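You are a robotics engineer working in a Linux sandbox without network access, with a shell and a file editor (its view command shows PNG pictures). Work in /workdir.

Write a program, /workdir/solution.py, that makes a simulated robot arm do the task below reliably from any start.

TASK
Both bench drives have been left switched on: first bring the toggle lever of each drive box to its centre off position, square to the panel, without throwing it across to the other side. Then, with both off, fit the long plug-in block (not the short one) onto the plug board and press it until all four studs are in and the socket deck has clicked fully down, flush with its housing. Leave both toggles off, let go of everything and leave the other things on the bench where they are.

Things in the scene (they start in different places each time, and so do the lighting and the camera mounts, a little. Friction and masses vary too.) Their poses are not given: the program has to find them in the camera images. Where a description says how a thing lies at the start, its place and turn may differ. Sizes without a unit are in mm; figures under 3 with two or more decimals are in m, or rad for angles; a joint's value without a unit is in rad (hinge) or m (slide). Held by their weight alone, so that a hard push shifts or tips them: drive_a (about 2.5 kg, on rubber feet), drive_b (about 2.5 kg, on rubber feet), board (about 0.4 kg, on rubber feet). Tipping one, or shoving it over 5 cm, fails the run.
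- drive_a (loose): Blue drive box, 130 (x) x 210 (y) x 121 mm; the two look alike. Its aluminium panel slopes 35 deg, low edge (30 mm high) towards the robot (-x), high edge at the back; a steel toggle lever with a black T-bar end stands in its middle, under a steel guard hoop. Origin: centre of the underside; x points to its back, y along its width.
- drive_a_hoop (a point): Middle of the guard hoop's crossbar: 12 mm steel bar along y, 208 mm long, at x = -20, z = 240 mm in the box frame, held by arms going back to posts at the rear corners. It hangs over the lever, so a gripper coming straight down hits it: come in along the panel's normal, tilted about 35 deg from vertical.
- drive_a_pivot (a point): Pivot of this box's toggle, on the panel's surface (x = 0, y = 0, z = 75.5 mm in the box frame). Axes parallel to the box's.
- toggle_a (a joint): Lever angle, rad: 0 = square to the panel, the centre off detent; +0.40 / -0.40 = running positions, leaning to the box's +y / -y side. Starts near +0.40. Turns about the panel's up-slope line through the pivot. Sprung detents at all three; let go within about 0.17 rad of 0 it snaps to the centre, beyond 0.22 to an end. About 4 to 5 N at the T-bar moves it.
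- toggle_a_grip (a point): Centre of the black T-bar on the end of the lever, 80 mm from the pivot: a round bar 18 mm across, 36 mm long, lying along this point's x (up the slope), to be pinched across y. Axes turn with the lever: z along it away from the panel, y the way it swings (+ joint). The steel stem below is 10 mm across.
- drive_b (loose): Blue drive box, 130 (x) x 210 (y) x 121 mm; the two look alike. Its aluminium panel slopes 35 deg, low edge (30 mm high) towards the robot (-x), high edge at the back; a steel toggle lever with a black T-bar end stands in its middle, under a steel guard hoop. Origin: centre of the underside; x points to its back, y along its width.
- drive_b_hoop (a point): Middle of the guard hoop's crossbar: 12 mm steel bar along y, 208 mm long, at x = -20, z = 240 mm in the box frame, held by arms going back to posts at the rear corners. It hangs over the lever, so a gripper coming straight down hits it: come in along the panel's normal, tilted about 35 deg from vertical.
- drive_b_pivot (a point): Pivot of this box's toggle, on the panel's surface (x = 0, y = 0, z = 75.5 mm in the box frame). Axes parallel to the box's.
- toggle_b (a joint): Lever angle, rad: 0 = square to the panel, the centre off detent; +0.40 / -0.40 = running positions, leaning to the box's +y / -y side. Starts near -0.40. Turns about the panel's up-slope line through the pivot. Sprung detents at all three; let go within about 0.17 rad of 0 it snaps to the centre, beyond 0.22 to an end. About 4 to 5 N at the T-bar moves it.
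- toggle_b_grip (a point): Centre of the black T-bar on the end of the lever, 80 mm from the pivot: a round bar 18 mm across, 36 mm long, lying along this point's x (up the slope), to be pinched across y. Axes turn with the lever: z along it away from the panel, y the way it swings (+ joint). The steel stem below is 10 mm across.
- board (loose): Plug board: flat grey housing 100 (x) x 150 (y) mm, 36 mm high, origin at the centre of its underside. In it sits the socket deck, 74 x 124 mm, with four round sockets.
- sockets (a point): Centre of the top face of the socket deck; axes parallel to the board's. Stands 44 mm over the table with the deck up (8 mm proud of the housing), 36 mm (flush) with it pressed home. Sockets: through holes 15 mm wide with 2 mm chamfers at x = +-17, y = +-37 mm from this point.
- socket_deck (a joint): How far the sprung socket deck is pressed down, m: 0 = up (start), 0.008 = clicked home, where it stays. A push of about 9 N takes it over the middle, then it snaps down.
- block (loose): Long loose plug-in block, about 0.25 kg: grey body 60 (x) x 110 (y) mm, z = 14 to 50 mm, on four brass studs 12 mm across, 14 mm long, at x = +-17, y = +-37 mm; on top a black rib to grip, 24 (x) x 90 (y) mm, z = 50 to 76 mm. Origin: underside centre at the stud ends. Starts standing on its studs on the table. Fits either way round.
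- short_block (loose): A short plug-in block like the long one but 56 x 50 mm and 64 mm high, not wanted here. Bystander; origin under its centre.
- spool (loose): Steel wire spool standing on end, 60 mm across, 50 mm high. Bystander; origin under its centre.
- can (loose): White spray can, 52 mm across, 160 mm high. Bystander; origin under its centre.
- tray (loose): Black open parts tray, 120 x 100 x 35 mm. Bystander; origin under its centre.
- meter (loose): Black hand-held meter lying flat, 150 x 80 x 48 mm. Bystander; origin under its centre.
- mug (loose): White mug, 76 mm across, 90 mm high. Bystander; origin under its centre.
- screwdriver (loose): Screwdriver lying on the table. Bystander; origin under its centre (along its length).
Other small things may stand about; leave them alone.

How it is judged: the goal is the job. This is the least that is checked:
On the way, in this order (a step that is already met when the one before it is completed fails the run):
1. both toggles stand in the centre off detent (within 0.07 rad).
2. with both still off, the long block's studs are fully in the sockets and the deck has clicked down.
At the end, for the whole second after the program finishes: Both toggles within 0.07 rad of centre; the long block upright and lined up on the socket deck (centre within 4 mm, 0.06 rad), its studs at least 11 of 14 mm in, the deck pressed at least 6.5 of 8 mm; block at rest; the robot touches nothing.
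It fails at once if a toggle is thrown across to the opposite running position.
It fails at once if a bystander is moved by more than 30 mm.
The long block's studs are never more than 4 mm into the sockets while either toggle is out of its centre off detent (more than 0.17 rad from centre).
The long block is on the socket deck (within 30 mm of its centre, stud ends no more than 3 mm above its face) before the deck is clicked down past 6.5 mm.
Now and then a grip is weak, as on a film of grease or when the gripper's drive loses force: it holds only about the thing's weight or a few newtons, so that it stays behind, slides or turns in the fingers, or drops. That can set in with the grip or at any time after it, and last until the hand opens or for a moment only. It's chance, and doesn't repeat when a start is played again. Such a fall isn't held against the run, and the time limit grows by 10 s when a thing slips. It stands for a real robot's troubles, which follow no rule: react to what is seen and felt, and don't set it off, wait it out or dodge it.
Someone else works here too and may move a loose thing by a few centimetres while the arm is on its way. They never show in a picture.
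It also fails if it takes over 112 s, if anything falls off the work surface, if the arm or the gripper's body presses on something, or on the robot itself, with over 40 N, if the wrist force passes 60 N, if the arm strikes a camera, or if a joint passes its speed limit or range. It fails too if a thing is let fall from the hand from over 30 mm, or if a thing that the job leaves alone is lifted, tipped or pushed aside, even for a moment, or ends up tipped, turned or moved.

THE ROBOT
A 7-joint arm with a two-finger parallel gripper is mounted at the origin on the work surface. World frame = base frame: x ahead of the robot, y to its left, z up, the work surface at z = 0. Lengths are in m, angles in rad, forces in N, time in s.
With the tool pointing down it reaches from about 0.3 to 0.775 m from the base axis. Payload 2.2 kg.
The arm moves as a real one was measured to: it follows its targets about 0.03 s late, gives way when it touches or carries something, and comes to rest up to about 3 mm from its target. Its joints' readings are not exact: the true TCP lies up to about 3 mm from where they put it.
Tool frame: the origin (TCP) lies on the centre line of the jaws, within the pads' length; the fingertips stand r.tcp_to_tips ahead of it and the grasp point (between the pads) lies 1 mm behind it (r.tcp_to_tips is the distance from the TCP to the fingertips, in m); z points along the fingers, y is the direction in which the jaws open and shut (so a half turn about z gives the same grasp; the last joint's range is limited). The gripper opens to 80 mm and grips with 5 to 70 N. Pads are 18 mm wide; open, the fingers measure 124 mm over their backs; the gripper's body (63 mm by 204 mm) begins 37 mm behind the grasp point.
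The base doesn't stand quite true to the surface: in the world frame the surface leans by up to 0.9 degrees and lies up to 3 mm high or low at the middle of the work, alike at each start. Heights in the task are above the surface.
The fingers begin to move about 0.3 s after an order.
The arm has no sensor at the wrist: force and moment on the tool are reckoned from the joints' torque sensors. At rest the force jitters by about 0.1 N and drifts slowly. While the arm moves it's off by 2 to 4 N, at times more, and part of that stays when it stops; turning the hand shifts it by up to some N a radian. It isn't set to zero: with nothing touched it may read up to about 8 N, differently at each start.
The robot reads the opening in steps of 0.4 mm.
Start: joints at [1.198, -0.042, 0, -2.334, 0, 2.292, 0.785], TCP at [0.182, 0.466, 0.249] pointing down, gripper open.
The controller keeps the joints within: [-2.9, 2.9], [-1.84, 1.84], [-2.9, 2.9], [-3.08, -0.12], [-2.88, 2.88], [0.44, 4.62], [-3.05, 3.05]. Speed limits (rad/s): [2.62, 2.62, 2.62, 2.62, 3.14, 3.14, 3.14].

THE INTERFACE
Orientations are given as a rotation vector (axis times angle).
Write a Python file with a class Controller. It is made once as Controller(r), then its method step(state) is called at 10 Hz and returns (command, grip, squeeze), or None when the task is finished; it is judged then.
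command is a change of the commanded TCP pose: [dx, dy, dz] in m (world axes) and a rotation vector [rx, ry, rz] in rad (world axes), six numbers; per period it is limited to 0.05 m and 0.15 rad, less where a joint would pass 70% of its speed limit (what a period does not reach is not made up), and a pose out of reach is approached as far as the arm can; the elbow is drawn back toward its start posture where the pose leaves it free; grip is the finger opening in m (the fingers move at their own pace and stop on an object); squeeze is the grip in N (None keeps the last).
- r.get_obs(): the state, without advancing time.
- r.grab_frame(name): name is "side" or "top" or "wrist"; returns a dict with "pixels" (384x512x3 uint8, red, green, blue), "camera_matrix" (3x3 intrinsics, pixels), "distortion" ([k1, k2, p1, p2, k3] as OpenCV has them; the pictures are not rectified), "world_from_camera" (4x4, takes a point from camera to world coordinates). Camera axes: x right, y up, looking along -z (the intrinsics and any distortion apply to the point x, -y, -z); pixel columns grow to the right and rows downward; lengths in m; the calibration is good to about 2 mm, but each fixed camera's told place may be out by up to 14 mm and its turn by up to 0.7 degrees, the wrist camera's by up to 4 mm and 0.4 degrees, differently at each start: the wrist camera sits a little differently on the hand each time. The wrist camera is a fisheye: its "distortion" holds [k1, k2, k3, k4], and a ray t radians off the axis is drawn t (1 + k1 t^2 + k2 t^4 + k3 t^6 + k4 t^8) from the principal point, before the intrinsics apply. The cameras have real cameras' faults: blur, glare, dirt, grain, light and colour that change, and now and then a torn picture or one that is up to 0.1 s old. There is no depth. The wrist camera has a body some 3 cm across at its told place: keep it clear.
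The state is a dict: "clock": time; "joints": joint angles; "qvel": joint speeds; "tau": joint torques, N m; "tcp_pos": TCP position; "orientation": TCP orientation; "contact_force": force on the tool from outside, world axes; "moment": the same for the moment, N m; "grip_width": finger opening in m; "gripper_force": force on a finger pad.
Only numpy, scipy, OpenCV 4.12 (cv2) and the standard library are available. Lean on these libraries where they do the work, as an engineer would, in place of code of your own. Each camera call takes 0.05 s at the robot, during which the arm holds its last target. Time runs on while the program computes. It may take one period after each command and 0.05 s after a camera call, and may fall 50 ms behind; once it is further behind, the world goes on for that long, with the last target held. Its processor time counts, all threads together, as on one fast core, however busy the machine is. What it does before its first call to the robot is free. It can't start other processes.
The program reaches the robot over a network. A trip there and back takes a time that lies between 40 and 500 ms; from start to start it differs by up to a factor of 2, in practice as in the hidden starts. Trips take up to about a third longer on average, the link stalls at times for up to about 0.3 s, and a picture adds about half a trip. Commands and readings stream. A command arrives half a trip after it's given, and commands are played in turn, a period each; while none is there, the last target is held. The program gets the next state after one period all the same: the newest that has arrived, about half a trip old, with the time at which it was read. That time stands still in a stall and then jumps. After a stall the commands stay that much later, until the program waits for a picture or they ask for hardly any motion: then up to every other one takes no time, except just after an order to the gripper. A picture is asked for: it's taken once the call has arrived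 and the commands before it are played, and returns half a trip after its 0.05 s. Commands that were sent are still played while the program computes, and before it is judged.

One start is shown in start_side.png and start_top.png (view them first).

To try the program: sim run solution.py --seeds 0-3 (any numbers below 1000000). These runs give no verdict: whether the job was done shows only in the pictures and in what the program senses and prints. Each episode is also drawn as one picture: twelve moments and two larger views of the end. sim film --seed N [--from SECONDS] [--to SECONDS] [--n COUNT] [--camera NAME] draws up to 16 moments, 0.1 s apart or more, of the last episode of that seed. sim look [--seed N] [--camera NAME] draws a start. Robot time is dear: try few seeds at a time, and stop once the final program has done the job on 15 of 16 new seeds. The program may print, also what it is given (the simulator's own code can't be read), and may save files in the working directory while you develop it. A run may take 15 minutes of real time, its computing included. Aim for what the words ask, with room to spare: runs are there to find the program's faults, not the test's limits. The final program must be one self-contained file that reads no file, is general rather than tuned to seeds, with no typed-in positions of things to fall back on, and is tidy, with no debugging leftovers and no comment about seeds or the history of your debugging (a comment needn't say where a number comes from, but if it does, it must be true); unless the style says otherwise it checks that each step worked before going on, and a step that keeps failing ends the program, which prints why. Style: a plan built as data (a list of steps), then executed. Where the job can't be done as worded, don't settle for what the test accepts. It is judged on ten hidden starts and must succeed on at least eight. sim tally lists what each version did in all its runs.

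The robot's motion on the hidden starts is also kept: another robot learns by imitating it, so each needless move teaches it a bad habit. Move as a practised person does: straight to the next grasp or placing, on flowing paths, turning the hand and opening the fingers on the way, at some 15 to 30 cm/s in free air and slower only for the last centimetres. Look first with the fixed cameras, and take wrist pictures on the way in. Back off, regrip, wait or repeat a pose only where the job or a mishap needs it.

View /workdir/start_side.png

View /workdir/start_top.png

```bash
cd /workdir; ls -la; sim --help; sim run --help; sim look --help; sim film --help; nproc; python3 -c "import cv2,scipy,sys;print(cv2.__version__,scipy.__version__,sys.version)"
```

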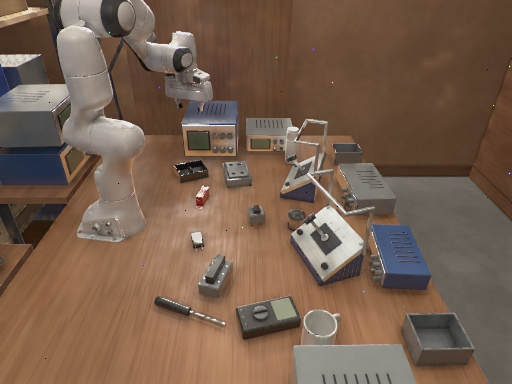

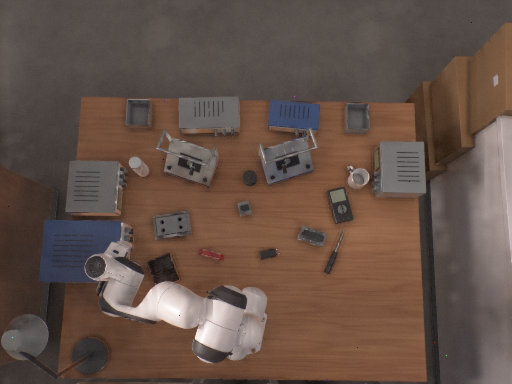

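```text
total 532
drwxr-xr-x  3 agent agent   4096 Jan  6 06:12 .
drwxr-xr-x 23 root  root    4096 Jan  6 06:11 ..
drwxr-xr-x  2 agent agent   4096 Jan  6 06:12 pics
-rw-r--r--  1 agent agent 267842 Jan  1  1970 start_side.png
-rw-r--r--  1 agent agent 261811 Jan  1  1970 start_top.png
usage: sim [-h] {run,look,film,tally} ...

positional arguments:
  {run,look,film,tally}

options:
  -h, --help            show this help message and exit
usage: sim run [-h] [--seeds SEEDS] [--film] program

positional arguments:
  program

options:
  -h, --help     show this help message and exit
  --seeds SEEDS
  --film
usage: sim look [-h] [--seed SEED] [--camera CAMERA]

options:
  -h, --help       show this help message and exit
  --seed SEED
  --camera CAMERA
usage: sim film [-h] [--seed SEED] [--from START] [--to STOP] [--n N]
                [--camera CAMERA]

options:
  -h, --help       show this help message and exit
  --seed SEED
  --from START
  --to STOP
  --n N
  --camera CAMERA
4
4.12.0 1.16.1 3.13.15 (main, Aug  5 2026, 12:25:43) [GCC 15.3.0]
```

```bash
cd /workdir; mkdir -p data dev; cat > dev/grab.py <<'E'
import numpy as np, pickle, time
class Controller:
    def __init__(s,r):
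        s.r=r
        print([a for a in dir(r) if not a.startswith('_')], r.tcp_to_tips)
        o=r.get_obs(); print(o)
        d={}
        for n in ('side','top','wrist'):
            d[n]=r.grab_frame(n); print(n,r.get_obs()['clock'],{k:np.round(v,4).tolist() for k,v in d[n].items() if k!='pixels'})
        d['obs']=o
        pickle.dump(d,open('/workdir/data/s_%d.pkl'%(time.time()*1000),'wb'))
    def step(s,st): return None
E
time sim run dev/grab.py --seeds 0-1; ls data pics; sim look --seed 2; sim look --seed 3 --camera top; sim look --seed 3 --camera wrist; sim tally
```

```text
seed 0: ran (2.53 s)
  peaks (forces smoothed over 0.04 s; joint_speed as a share of its limit): {'wrist_N': 0.02, 'joint_speed': 0.0}
  printed:
    ['Unreachable', 'get_obs', 'grab_frame', 'tcp_to_tips'] 0.008
    {'clock': 0.0, 'joints': array([ 1.19773283e+00, -4.24708443e-02,  1.00812121e-04, -2.33651009e+00,
            3.89645733e-05,  2.29219607e+00,  7.85419770e-01]), 'qvel': array([-0.00218097,  0.00015288, -0.00177254,  0.00041197,  0.00105209,
            0.0034337 ,  0.00043266]), 'tau': array([ 4.11525718e-01, -2.75887804e+01,  3.62563879e-01,  2.19661661e+01,
            6.00295410e-01,  2.36796578e+00, -7.60324453e-05]), 'tcp_pos': array([0.18185327, 0.46478005, 0.24856464]), 'orientation': array([ 2.59398926e+00,  1.77042931e+00, -2.41261767e-03]), 'contact_force': array([ 1.30772898,  1.19695679, -1.92092211]), 'moment': array([ 0.14599319, -0.29910147, -0.08841135]), 'gripper_force': 0.0, 'grip_width': 0.08058}
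    side 0.2667 {'camera_matrix': [[370.9653, 0.0, 257.036], [0.0, 371.0987, 191.5747], [0.0, 0.0, 1.0]], 'distortion': [0.0087, -0.0566, -0.0004, 0.0001, 0.0376], 'world_from_camera': [[0.9996, 0.0204, -0.0208, 0.4507], [-0.0284, 0.533, -0.8456, -1.0291], [-0.0062, 0.8458, 0.5334, 0.7645], [0.0, 0.0, 0.0, 1.0]]}
    top 0.7167 {'camera_matrix': [[484.32, 0.0, 262.3], [0.0, 484.32, 195.9], [0.0, 0.0, 1.0]], 'distortion': [0.0334, 0.0, 0.0, 0.0, 0.0], 'world_from_camera': [[-0.013, 0.9857, -0.1682, 0.1491], [-0.9999, -0.0112, 0.0116, -0.0462], [0.0096, 0.1683, 0.9857, 2.0812], [0.0, 0.0, 0.0, 1.0]]}
    wrist 1.1167 {'camera_matrix': [[335.44, 0.0, 255.5], [0.0, 335.2, 191.5], [0.0, 0.0, 1.0]], 'distortion': [-0.012, 0.0, 0.0, 0.0], 'world_from_camera': [[0.9314, 0.3395, 0.1315, 0.2164], [-0.3641, 0.8682, 0.3371, 0.5367], [0.0003, -0.3618, 0.9322, 0.3329], [0.0, 0.0, 0.0, 1.0]]}
seed 1: ran (2.81 s)
  peaks (forces smoothed over 0.04 s; joint_speed as a share of its limit): {'wrist_N': 0.02, 'joint_speed': 0.0}
  printed:
    ['Unreachable', 'get_obs', 'grab_frame', 'tcp_to_tips'] 0.008
    {'clock': 0.0, 'joints': array([ 1.19773518e+00, -4.24686852e-02,  9.75265346e-05, -2.33651243e+00,
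            3.96301012e-05,  2.29220230e+00,  7.85415113e-01]), 'qvel': array([-0.00186406,  0.00095772,  0.0023622 ,  0.0022868 ,  0.00132413,
            0.00178868,  0.00105354]), 'tau': array([ 3.26246338e-01, -2.71512703e+01,  2.89316382e-01,  2.27907101e+01,
            4.30772256e-01,  2.97416247e+00, -1.15996787e-02]), 'tcp_pos': array([0.1818537 , 0.46478009, 0.2485631 ]), 'orientation': array([ 2.59398760e+00,  1.77043443e+00, -2.41094847e-03]), 'contact_force': array([-0.18546885, -2.07973913, -0.52066133]), 'moment': array([-0.08290758,  0.02012946, -0.09169252]), 'gripper_force': 0.0, 'grip_width': 0.08058}
    side 0.325 {'camera_matrix': [[370.9653, 0.0, 257.036], [0.0, 371.0987, 191.5747], [0.0, 0.0, 1.0]], 'distortion': [0.0087, -0.0566, -0.0004, 0.0001, 0.0376], 'world_from_camera': [[0.9981, 0.0569, -0.0232, 0.4507], [-0.0505, 0.5466, -0.8359, -1.0155], [-0.0349, 0.8355, 0.5484, 0.7798], [0.0, 0.0, 0.0, 1.0]]}
    top 0.85 {'camera_matrix': [[484.32, 0.0, 262.3], [0.0, 484.32, 195.9], [0.0, 0.0, 1.0]], 'distortion': [0.0334, 0.0, 0.0, 0.0, 0.0], 'world_from_camera': [[-0.0196, 0.9847, -0.1734, 0.1219], [-0.9998, -0.0196, 0.002, -0.0324], [-0.0014, 0.1734, 0.9849, 2.096], [0.0, 0.0, 0.0, 1.0]]}
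    wrist 1.3333 {'camera_matrix': [[335.44, 0.0, 255.5], [0.0, 335.2, 191.5], [0.0, 0.0, 1.0]], 'distortion': [-0.012, 0.0, 0.0, 0.0], 'world_from_camera': [[0.9314, 0.3395, 0.1315, 0.2164], [-0.3641, 0.8682, 0.3371, 0.5367], [0.0003, -0.3618, 0.9322, 0.3329], [0.0, 0.0, 0.0, 1.0]]}
2 run
data:
s_1799216160391.pkl
s_1799216161286.pkl

pics:
picture: /workdir/pics/look_1.png
picture: /workdir/pics/look_2.png
picture: /workdir/pics/look_3.png
version 1, dev/grab.py: 2 runs, on seeds 0-1; peak wrist force 0 N, highest fall 0 mm, largest shift of a thing to be left alone 0 mm
The program as it stands hasn't run.

real	0m17.747s
user	0m0.066s
sys	0m0.025s
```

View /workdir/pics/look_1.png

View /workdir/pics/look_2.png

View /workdir/pics/look_3.png

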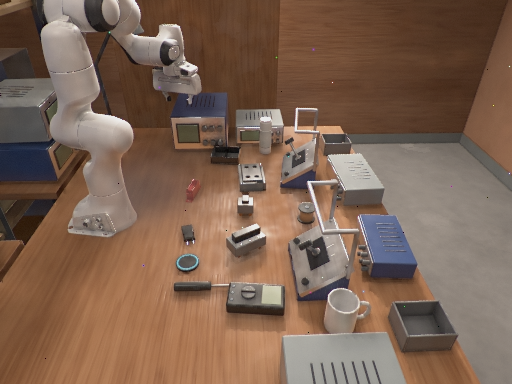

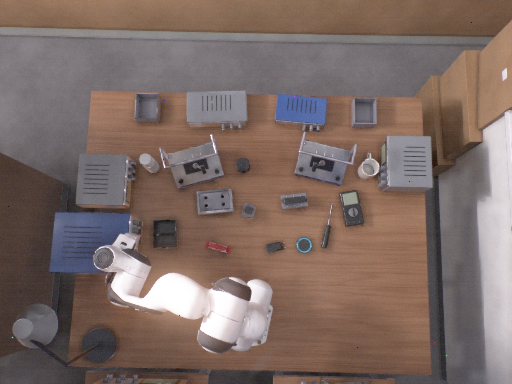

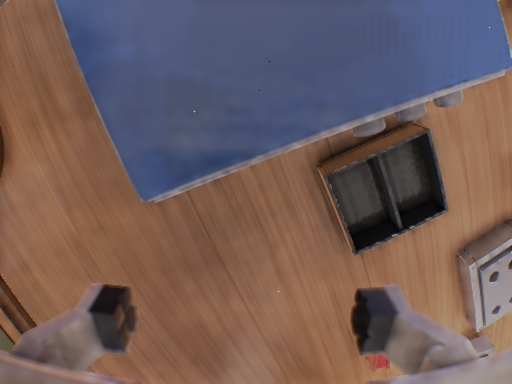

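```bash
cd /workdir; mkdir -p looks; for s in 0 1 2 3 4 5 6 7 8 9 10 11; do for c in top side; do f=$(sim look --seed $s --camera $c | sed 's/picture: //'); cp $f looks/${c}_$s.png; done; done; ls looks | wc -l
python3 -c "
import cv2,numpy as np
T=[cv2.resize(cv2.imread(f'looks/top_{s}.png')[100:300,110:400],None,fx=2.2,fy=2.2,interpolation=cv2.INTER_CUBIC) for s in range(12)]
cv2.imwrite('pics/t.png',np.vstack([np.hstack(T[i:i+3]) for i in range(0,12,3)]))
T=[cv2.resize(cv2.imread(f'looks/side_{s}.png')[90:340,140:420],None,fx=2.3,fy=2.3,interpolation=cv2.INTER_CUBIC) for s in range(9)]
cv2.imwrite('pics/s.png',np.vstack([np.hstack(T[i:i+3]) for i in range(0,9,3)]))
"
```

View /workdir/pics/t.png

View /workdir/pics/s.png

```text
24
```

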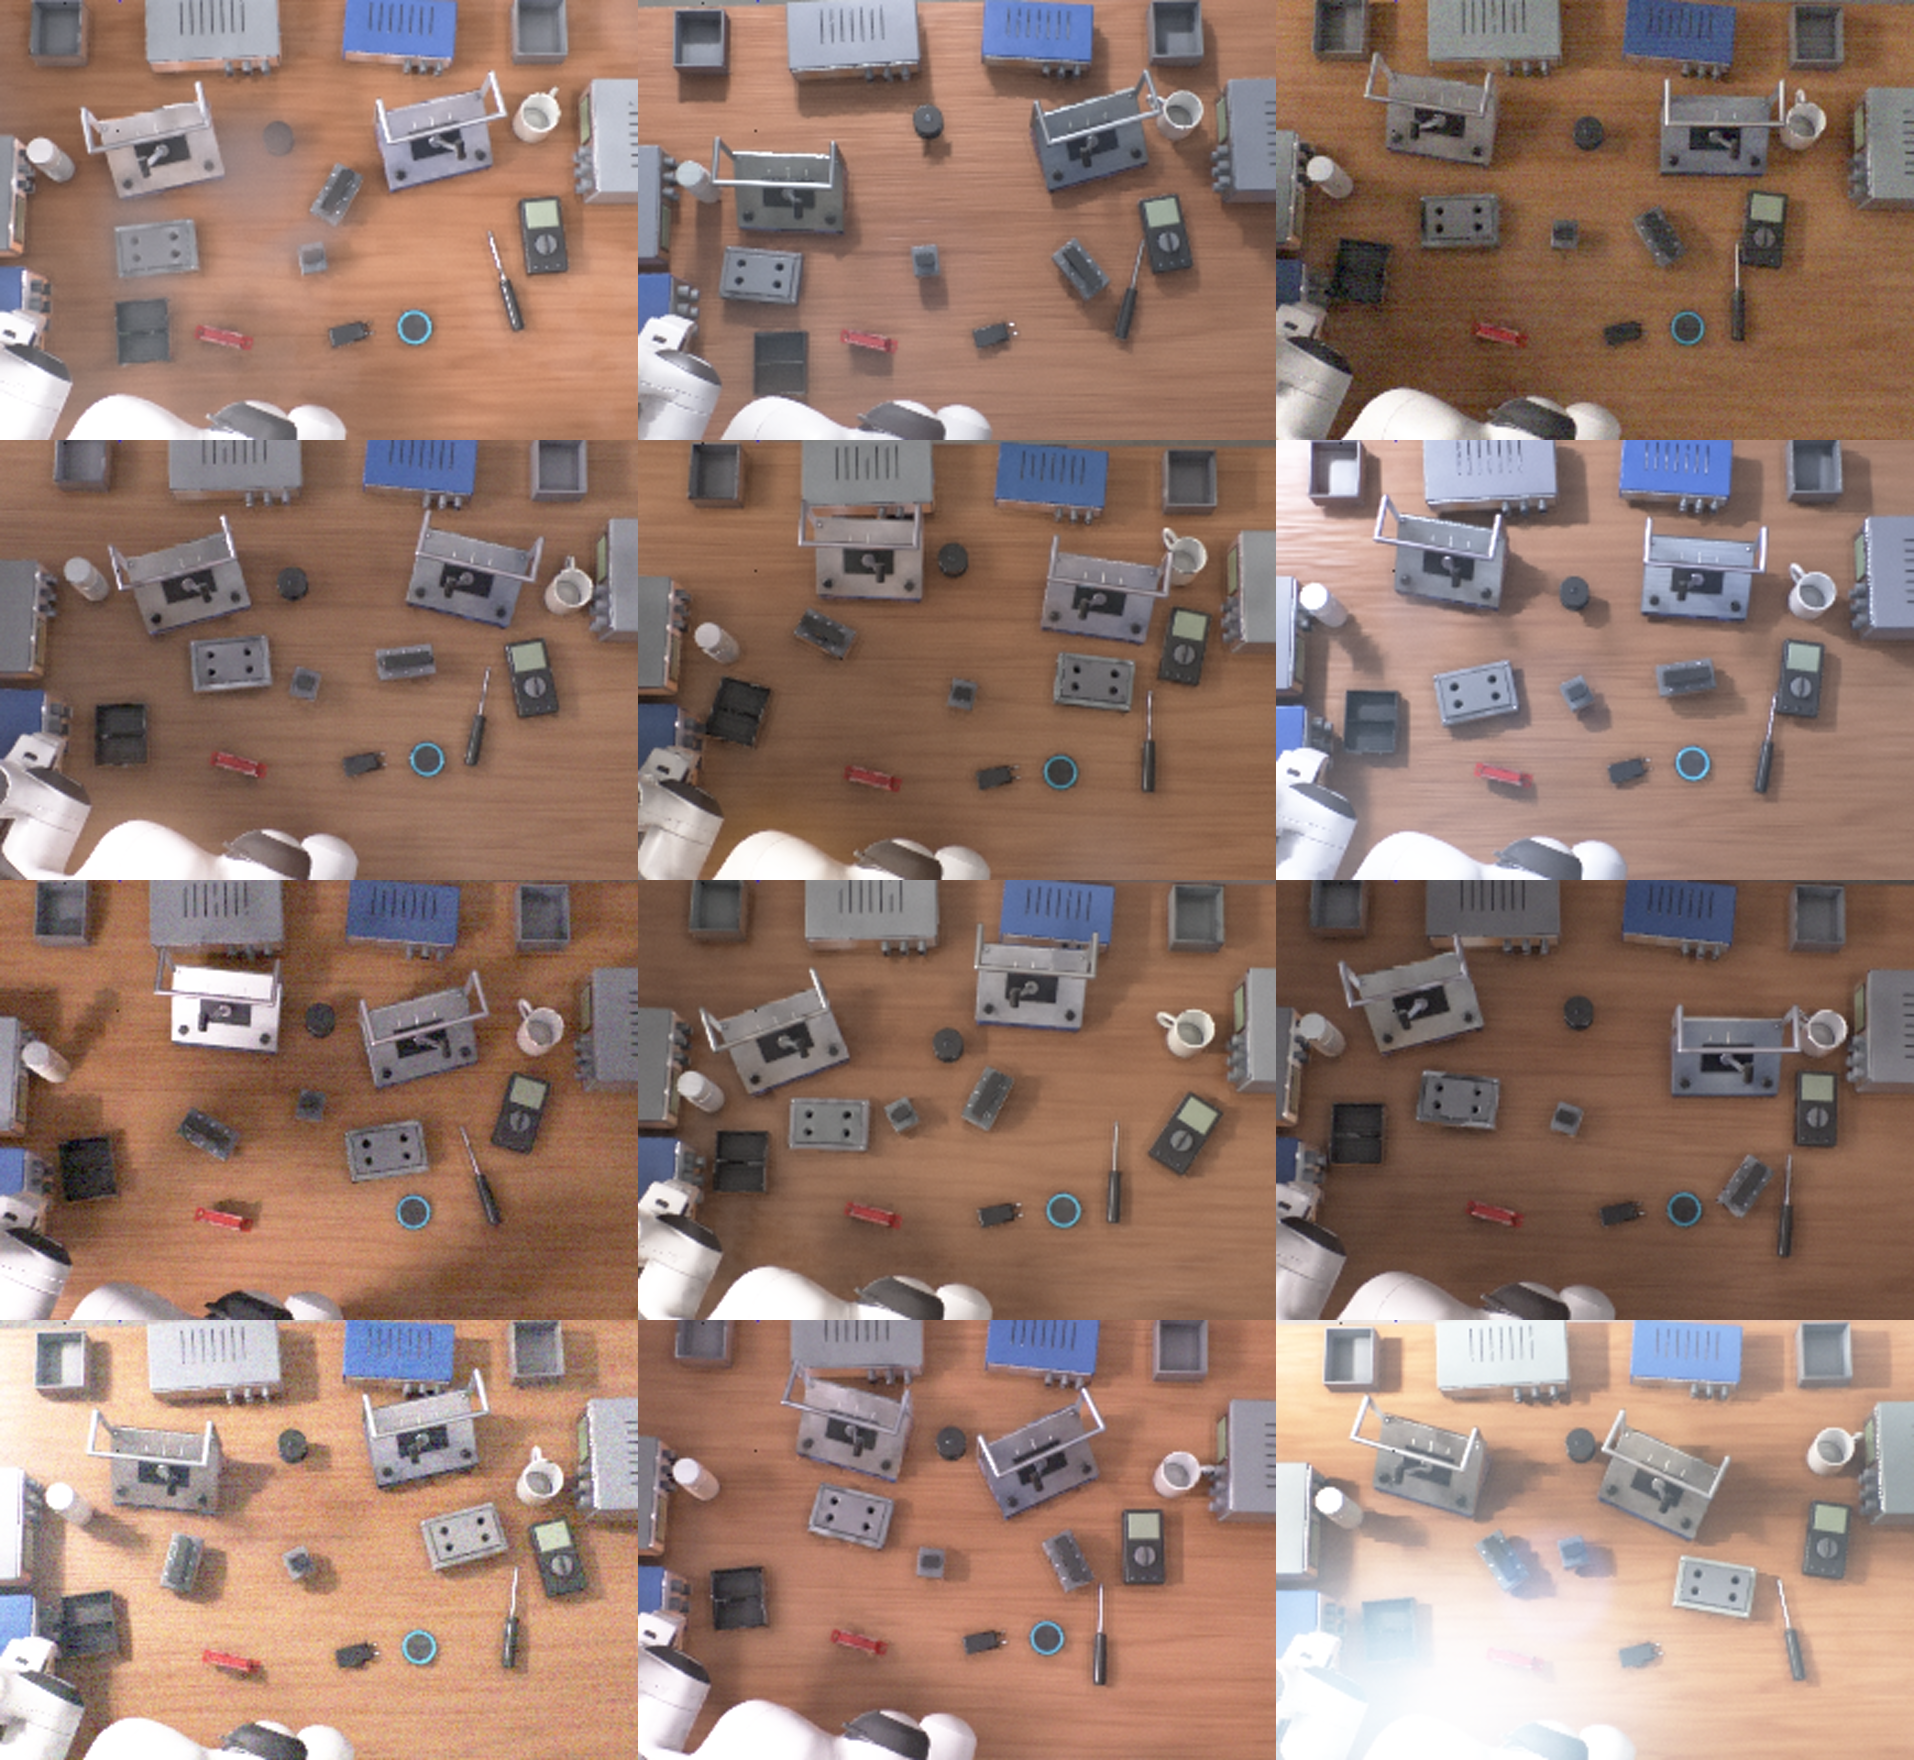

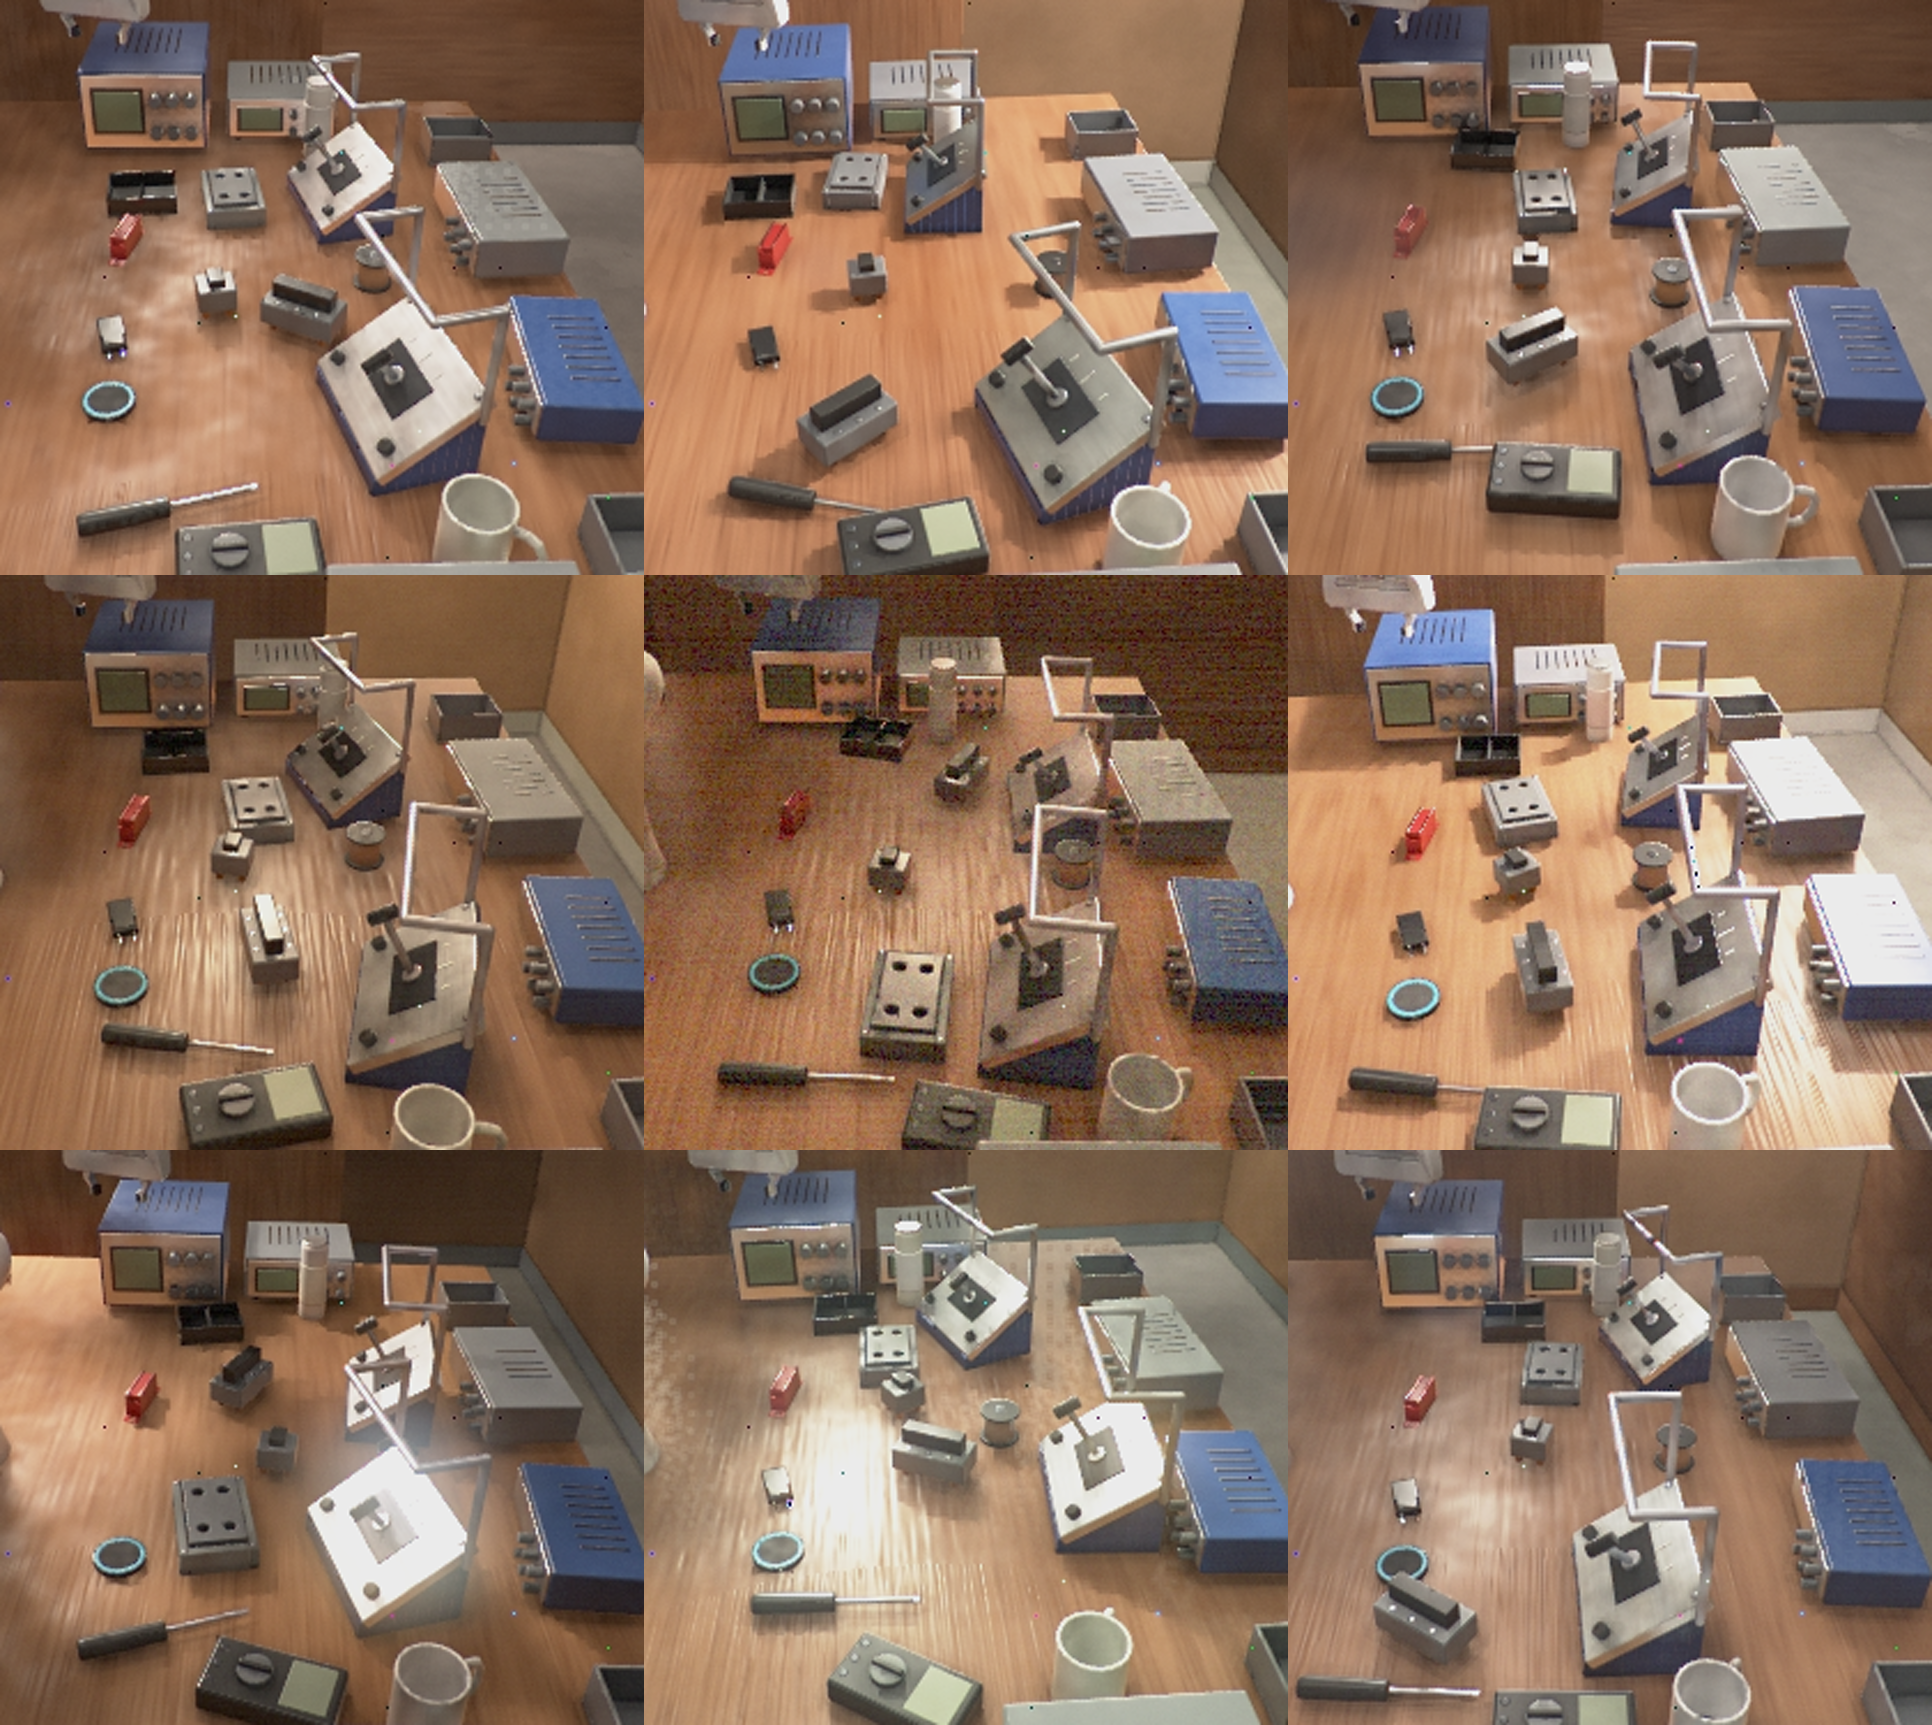

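```bash
cd /workdir; cat > dev/kin.py <<'E'
import numpy as np
from scipy.spatial.transform import Rotation as Ro
DH=[(0,.333,0),(0,0,-np.pi/2),(0,.316,np.pi/2),(.0825,0,np.pi/2),(-.0825,.384,-np.pi/2),(0,0,np.pi/2),(.088,0,np.pi/2)]
Q0=np.array([1.198,-.042,0,-2.334,0,2.292,.785])
def fk(q):
    T=np.eye(4);F=[]
    for (a,d,al),t in zip(DH,q):
        c,s,ca,sa=np.cos(t),np.sin(t),np.cos(al),np.sin(al)
        T=T@np.array([[c,-s,0,a],[s*ca,c*ca,-sa,-d*sa],[s*sa,c*sa,ca,d*ca],[0,0,0,1]]);F.append(T)
    E=np.eye(4);E[:3,:3]=Ro.from_euler('z',-np.pi/4).as_matrix();E[2,3]=.107+.1034
    T=T@E
    J=np.array([np.r_[np.cross(f[:3,2],T[:3,3]-f[:3,3]),f[:3,2]] for f in F]).T
    return T,J
E
cat > dev/a.py <<'E'
import sys;sys.path.insert(0,'dev')
from kin import *
import pickle,glob,cv2
np.set_printoptions(precision=4,suppress=True)
d=pickle.load(open(sorted(glob.glob('data/s_*'))[0],'rb'));o=d['obs']
T,_=fk(o['joints']);print(T,o['tcp_pos'],Ro.from_rotvec(o['orientation']).as_matrix())
print(np.linalg.inv(T)@d['wrist']['world_from_camera'])
f=d['top'];W=f['world_from_camera'];K=f['camera_matrix']
def bp(u,v,z):
    u=u/2.2+110-.27;v=v/2.2+100-.27
    r=W[:3,:3]@[(u-K[0,2])/K[0,0],-(v-K[1,2])/K[1,1],-1];return W[:3,3]+r*(z-W[2,3])/r[2]
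for n,a in dict(dl=(163,151,.075),dr=(437,140,.075),board=(157,249,.044),block=(337,194,.06),h1=(88,150,.24),h2=(206,121,.24),h3=(385,137,.24),h4=(502,111,.24),can=(42,155,.16)).items():print(n,bp(*a))
# reach test
def go(q,p,R):
    T0,_=fk(q);rv=Ro.from_matrix(R@T0[:3,:3].T).as_rotvec();m=0
    for s in np.linspace(0,1,100):
        pt=T0[:3,3]+(p-T0[:3,3])*s;Rt=Ro.from_rotvec(rv*s).as_matrix()@T0[:3,:3]
        T,J=fk(q);e=np.r_[pt-T[:3,3],Ro.from_matrix(Rt@T[:3,:3].T).as_rotvec()]
        P=np.linalg.pinv(J);dq=P@e+(np.eye(7)-P@J)@(Q0-q)*.02;q=q+dq;m=max(m,abs(dq).max()*100)
    return q,m
for x in(.5,.63):
  for y in(.3,-.3):
    for yaw in(-.5,0,.5):
        R=Ro.from_euler('ZYX',[yaw,-np.radians(52),np.pi]).as_matrix()
        p=np.array([x,y,.14]);q,m=go(Q0,p-.09*R[:,2],R);q2,m2=go(q,p,R);print(x,y,yaw,q.round(2),round(m,1),q2.round(2))
E
python3 dev/a.py
```

```text
[[ 0.3644  0.9312 -0.0007  0.1819]
 [ 0.9312 -0.3644 -0.0017  0.4648]
 [-0.0018 -0.     -1.      0.2494]
 [ 0.      0.      0.      1.    ]] [0.1819 0.4648 0.2486] [[ 0.3644  0.9312 -0.0007]
 [ 0.9312 -0.3644 -0.0017]
 [-0.0018 -0.     -1.    ]]
[[ 0.0004  0.9329  0.3601  0.0794]
 [ 1.     -0.0003 -0.0004  0.006 ]
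 [-0.0003  0.3601 -0.9329 -0.0837]
 [ 0.      0.      0.      1.    ]]
dl [0.6135 0.2612 0.075 ]
dr [ 0.6296 -0.2676  0.075 ]
board [0.4275 0.2747 0.044 ]
block [ 0.5283 -0.073   0.06  ]
h1 [0.5785 0.3682 0.24  ]
h2 [0.6291 0.1604 0.24  ]
h3 [ 0.5965 -0.1572  0.24  ]
h4 [ 0.642  -0.3671  0.24  ]
can [0.5887 0.4705 0.16  ]
0.5 0.3 -0.5 [ 1.06  0.22 -0.21 -2.27 -1.23  2.24  3.08] 2.8 [ 1.14  0.42 -0.47 -2.19 -1.3   2.45  3.13]
0.5 0.3 0 [ 0.83  0.06 -0.16 -2.48 -1.88  2.61  3.17] 3.5 [ 0.7   0.32 -0.12 -2.26 -2.06  2.66  3.31]
0.5 0.3 0.5 [ 0.49  0.05  0.05 -2.43 -3.01  2.9   3.82] 10.5 [-0.08  0.4   0.58 -2.21 -2.83  2.8   3.44]
0.5 -0.3 -0.5 [-0.51  0.23 -0.08 -2.76 -0.12  3.9   0.83] 5.7 [-0.17  0.56 -0.46 -2.47 -0.27  3.93  1.13]
0.5 -0.3 0 [ 1.   -0.75 -1.87 -2.67 -0.33  3.42 -0.01] 5.1 [ 1.42 -0.86 -2.12 -2.46 -0.19  3.52 -0.11]
0.5 -0.3 0.5 [ 0.92 -1.04 -1.78 -2.37 -0.25  2.72 -0.55] 3.2 [ 1.17 -1.16 -1.94 -2.29 -0.47  2.87 -0.38]
0.63 0.3 -0.5 [ 1.11  0.48 -0.48 -1.97 -1.11  2.44  2.87] 2.6 [ 1.31  0.85 -0.88 -1.88 -0.69  2.78  2.65]
0.63 0.3 0 [ 0.82  0.33 -0.34 -2.11 -1.89  2.82  3.09] 3.4 [ 0.49  0.57 -0.07 -1.86 -1.97  2.79  3.09]
0.63 0.3 0.5 [ 0.56  0.42 -0.2  -2.38 -0.27  3.72  1.  ] 1.6 [ 0.48  0.68 -0.09 -2.09 -0.22  3.68  0.96]
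0.63 -0.3 -0.5 [-0.53  0.34  0.07 -2.02 -2.85  3.01  3.64] 40.0 [-1.09  0.72  0.64 -1.83 -2.46  2.86  2.89]
0.63 -0.3 0 [ 1.53 -0.75 -2.09 -2.33 -0.19  3.41  0.06] 6.8 [ 1.84 -0.91 -2.28 -2.08 -0.08  3.44 -0.03]
0.63 -0.3 0.5 [ 1.34 -1.08 -1.9  -2.05 -0.25  2.75 -0.44] 3.8 [ 1.54 -1.28 -1.98 -1.9  -0.55  2.82 -0.23]
```

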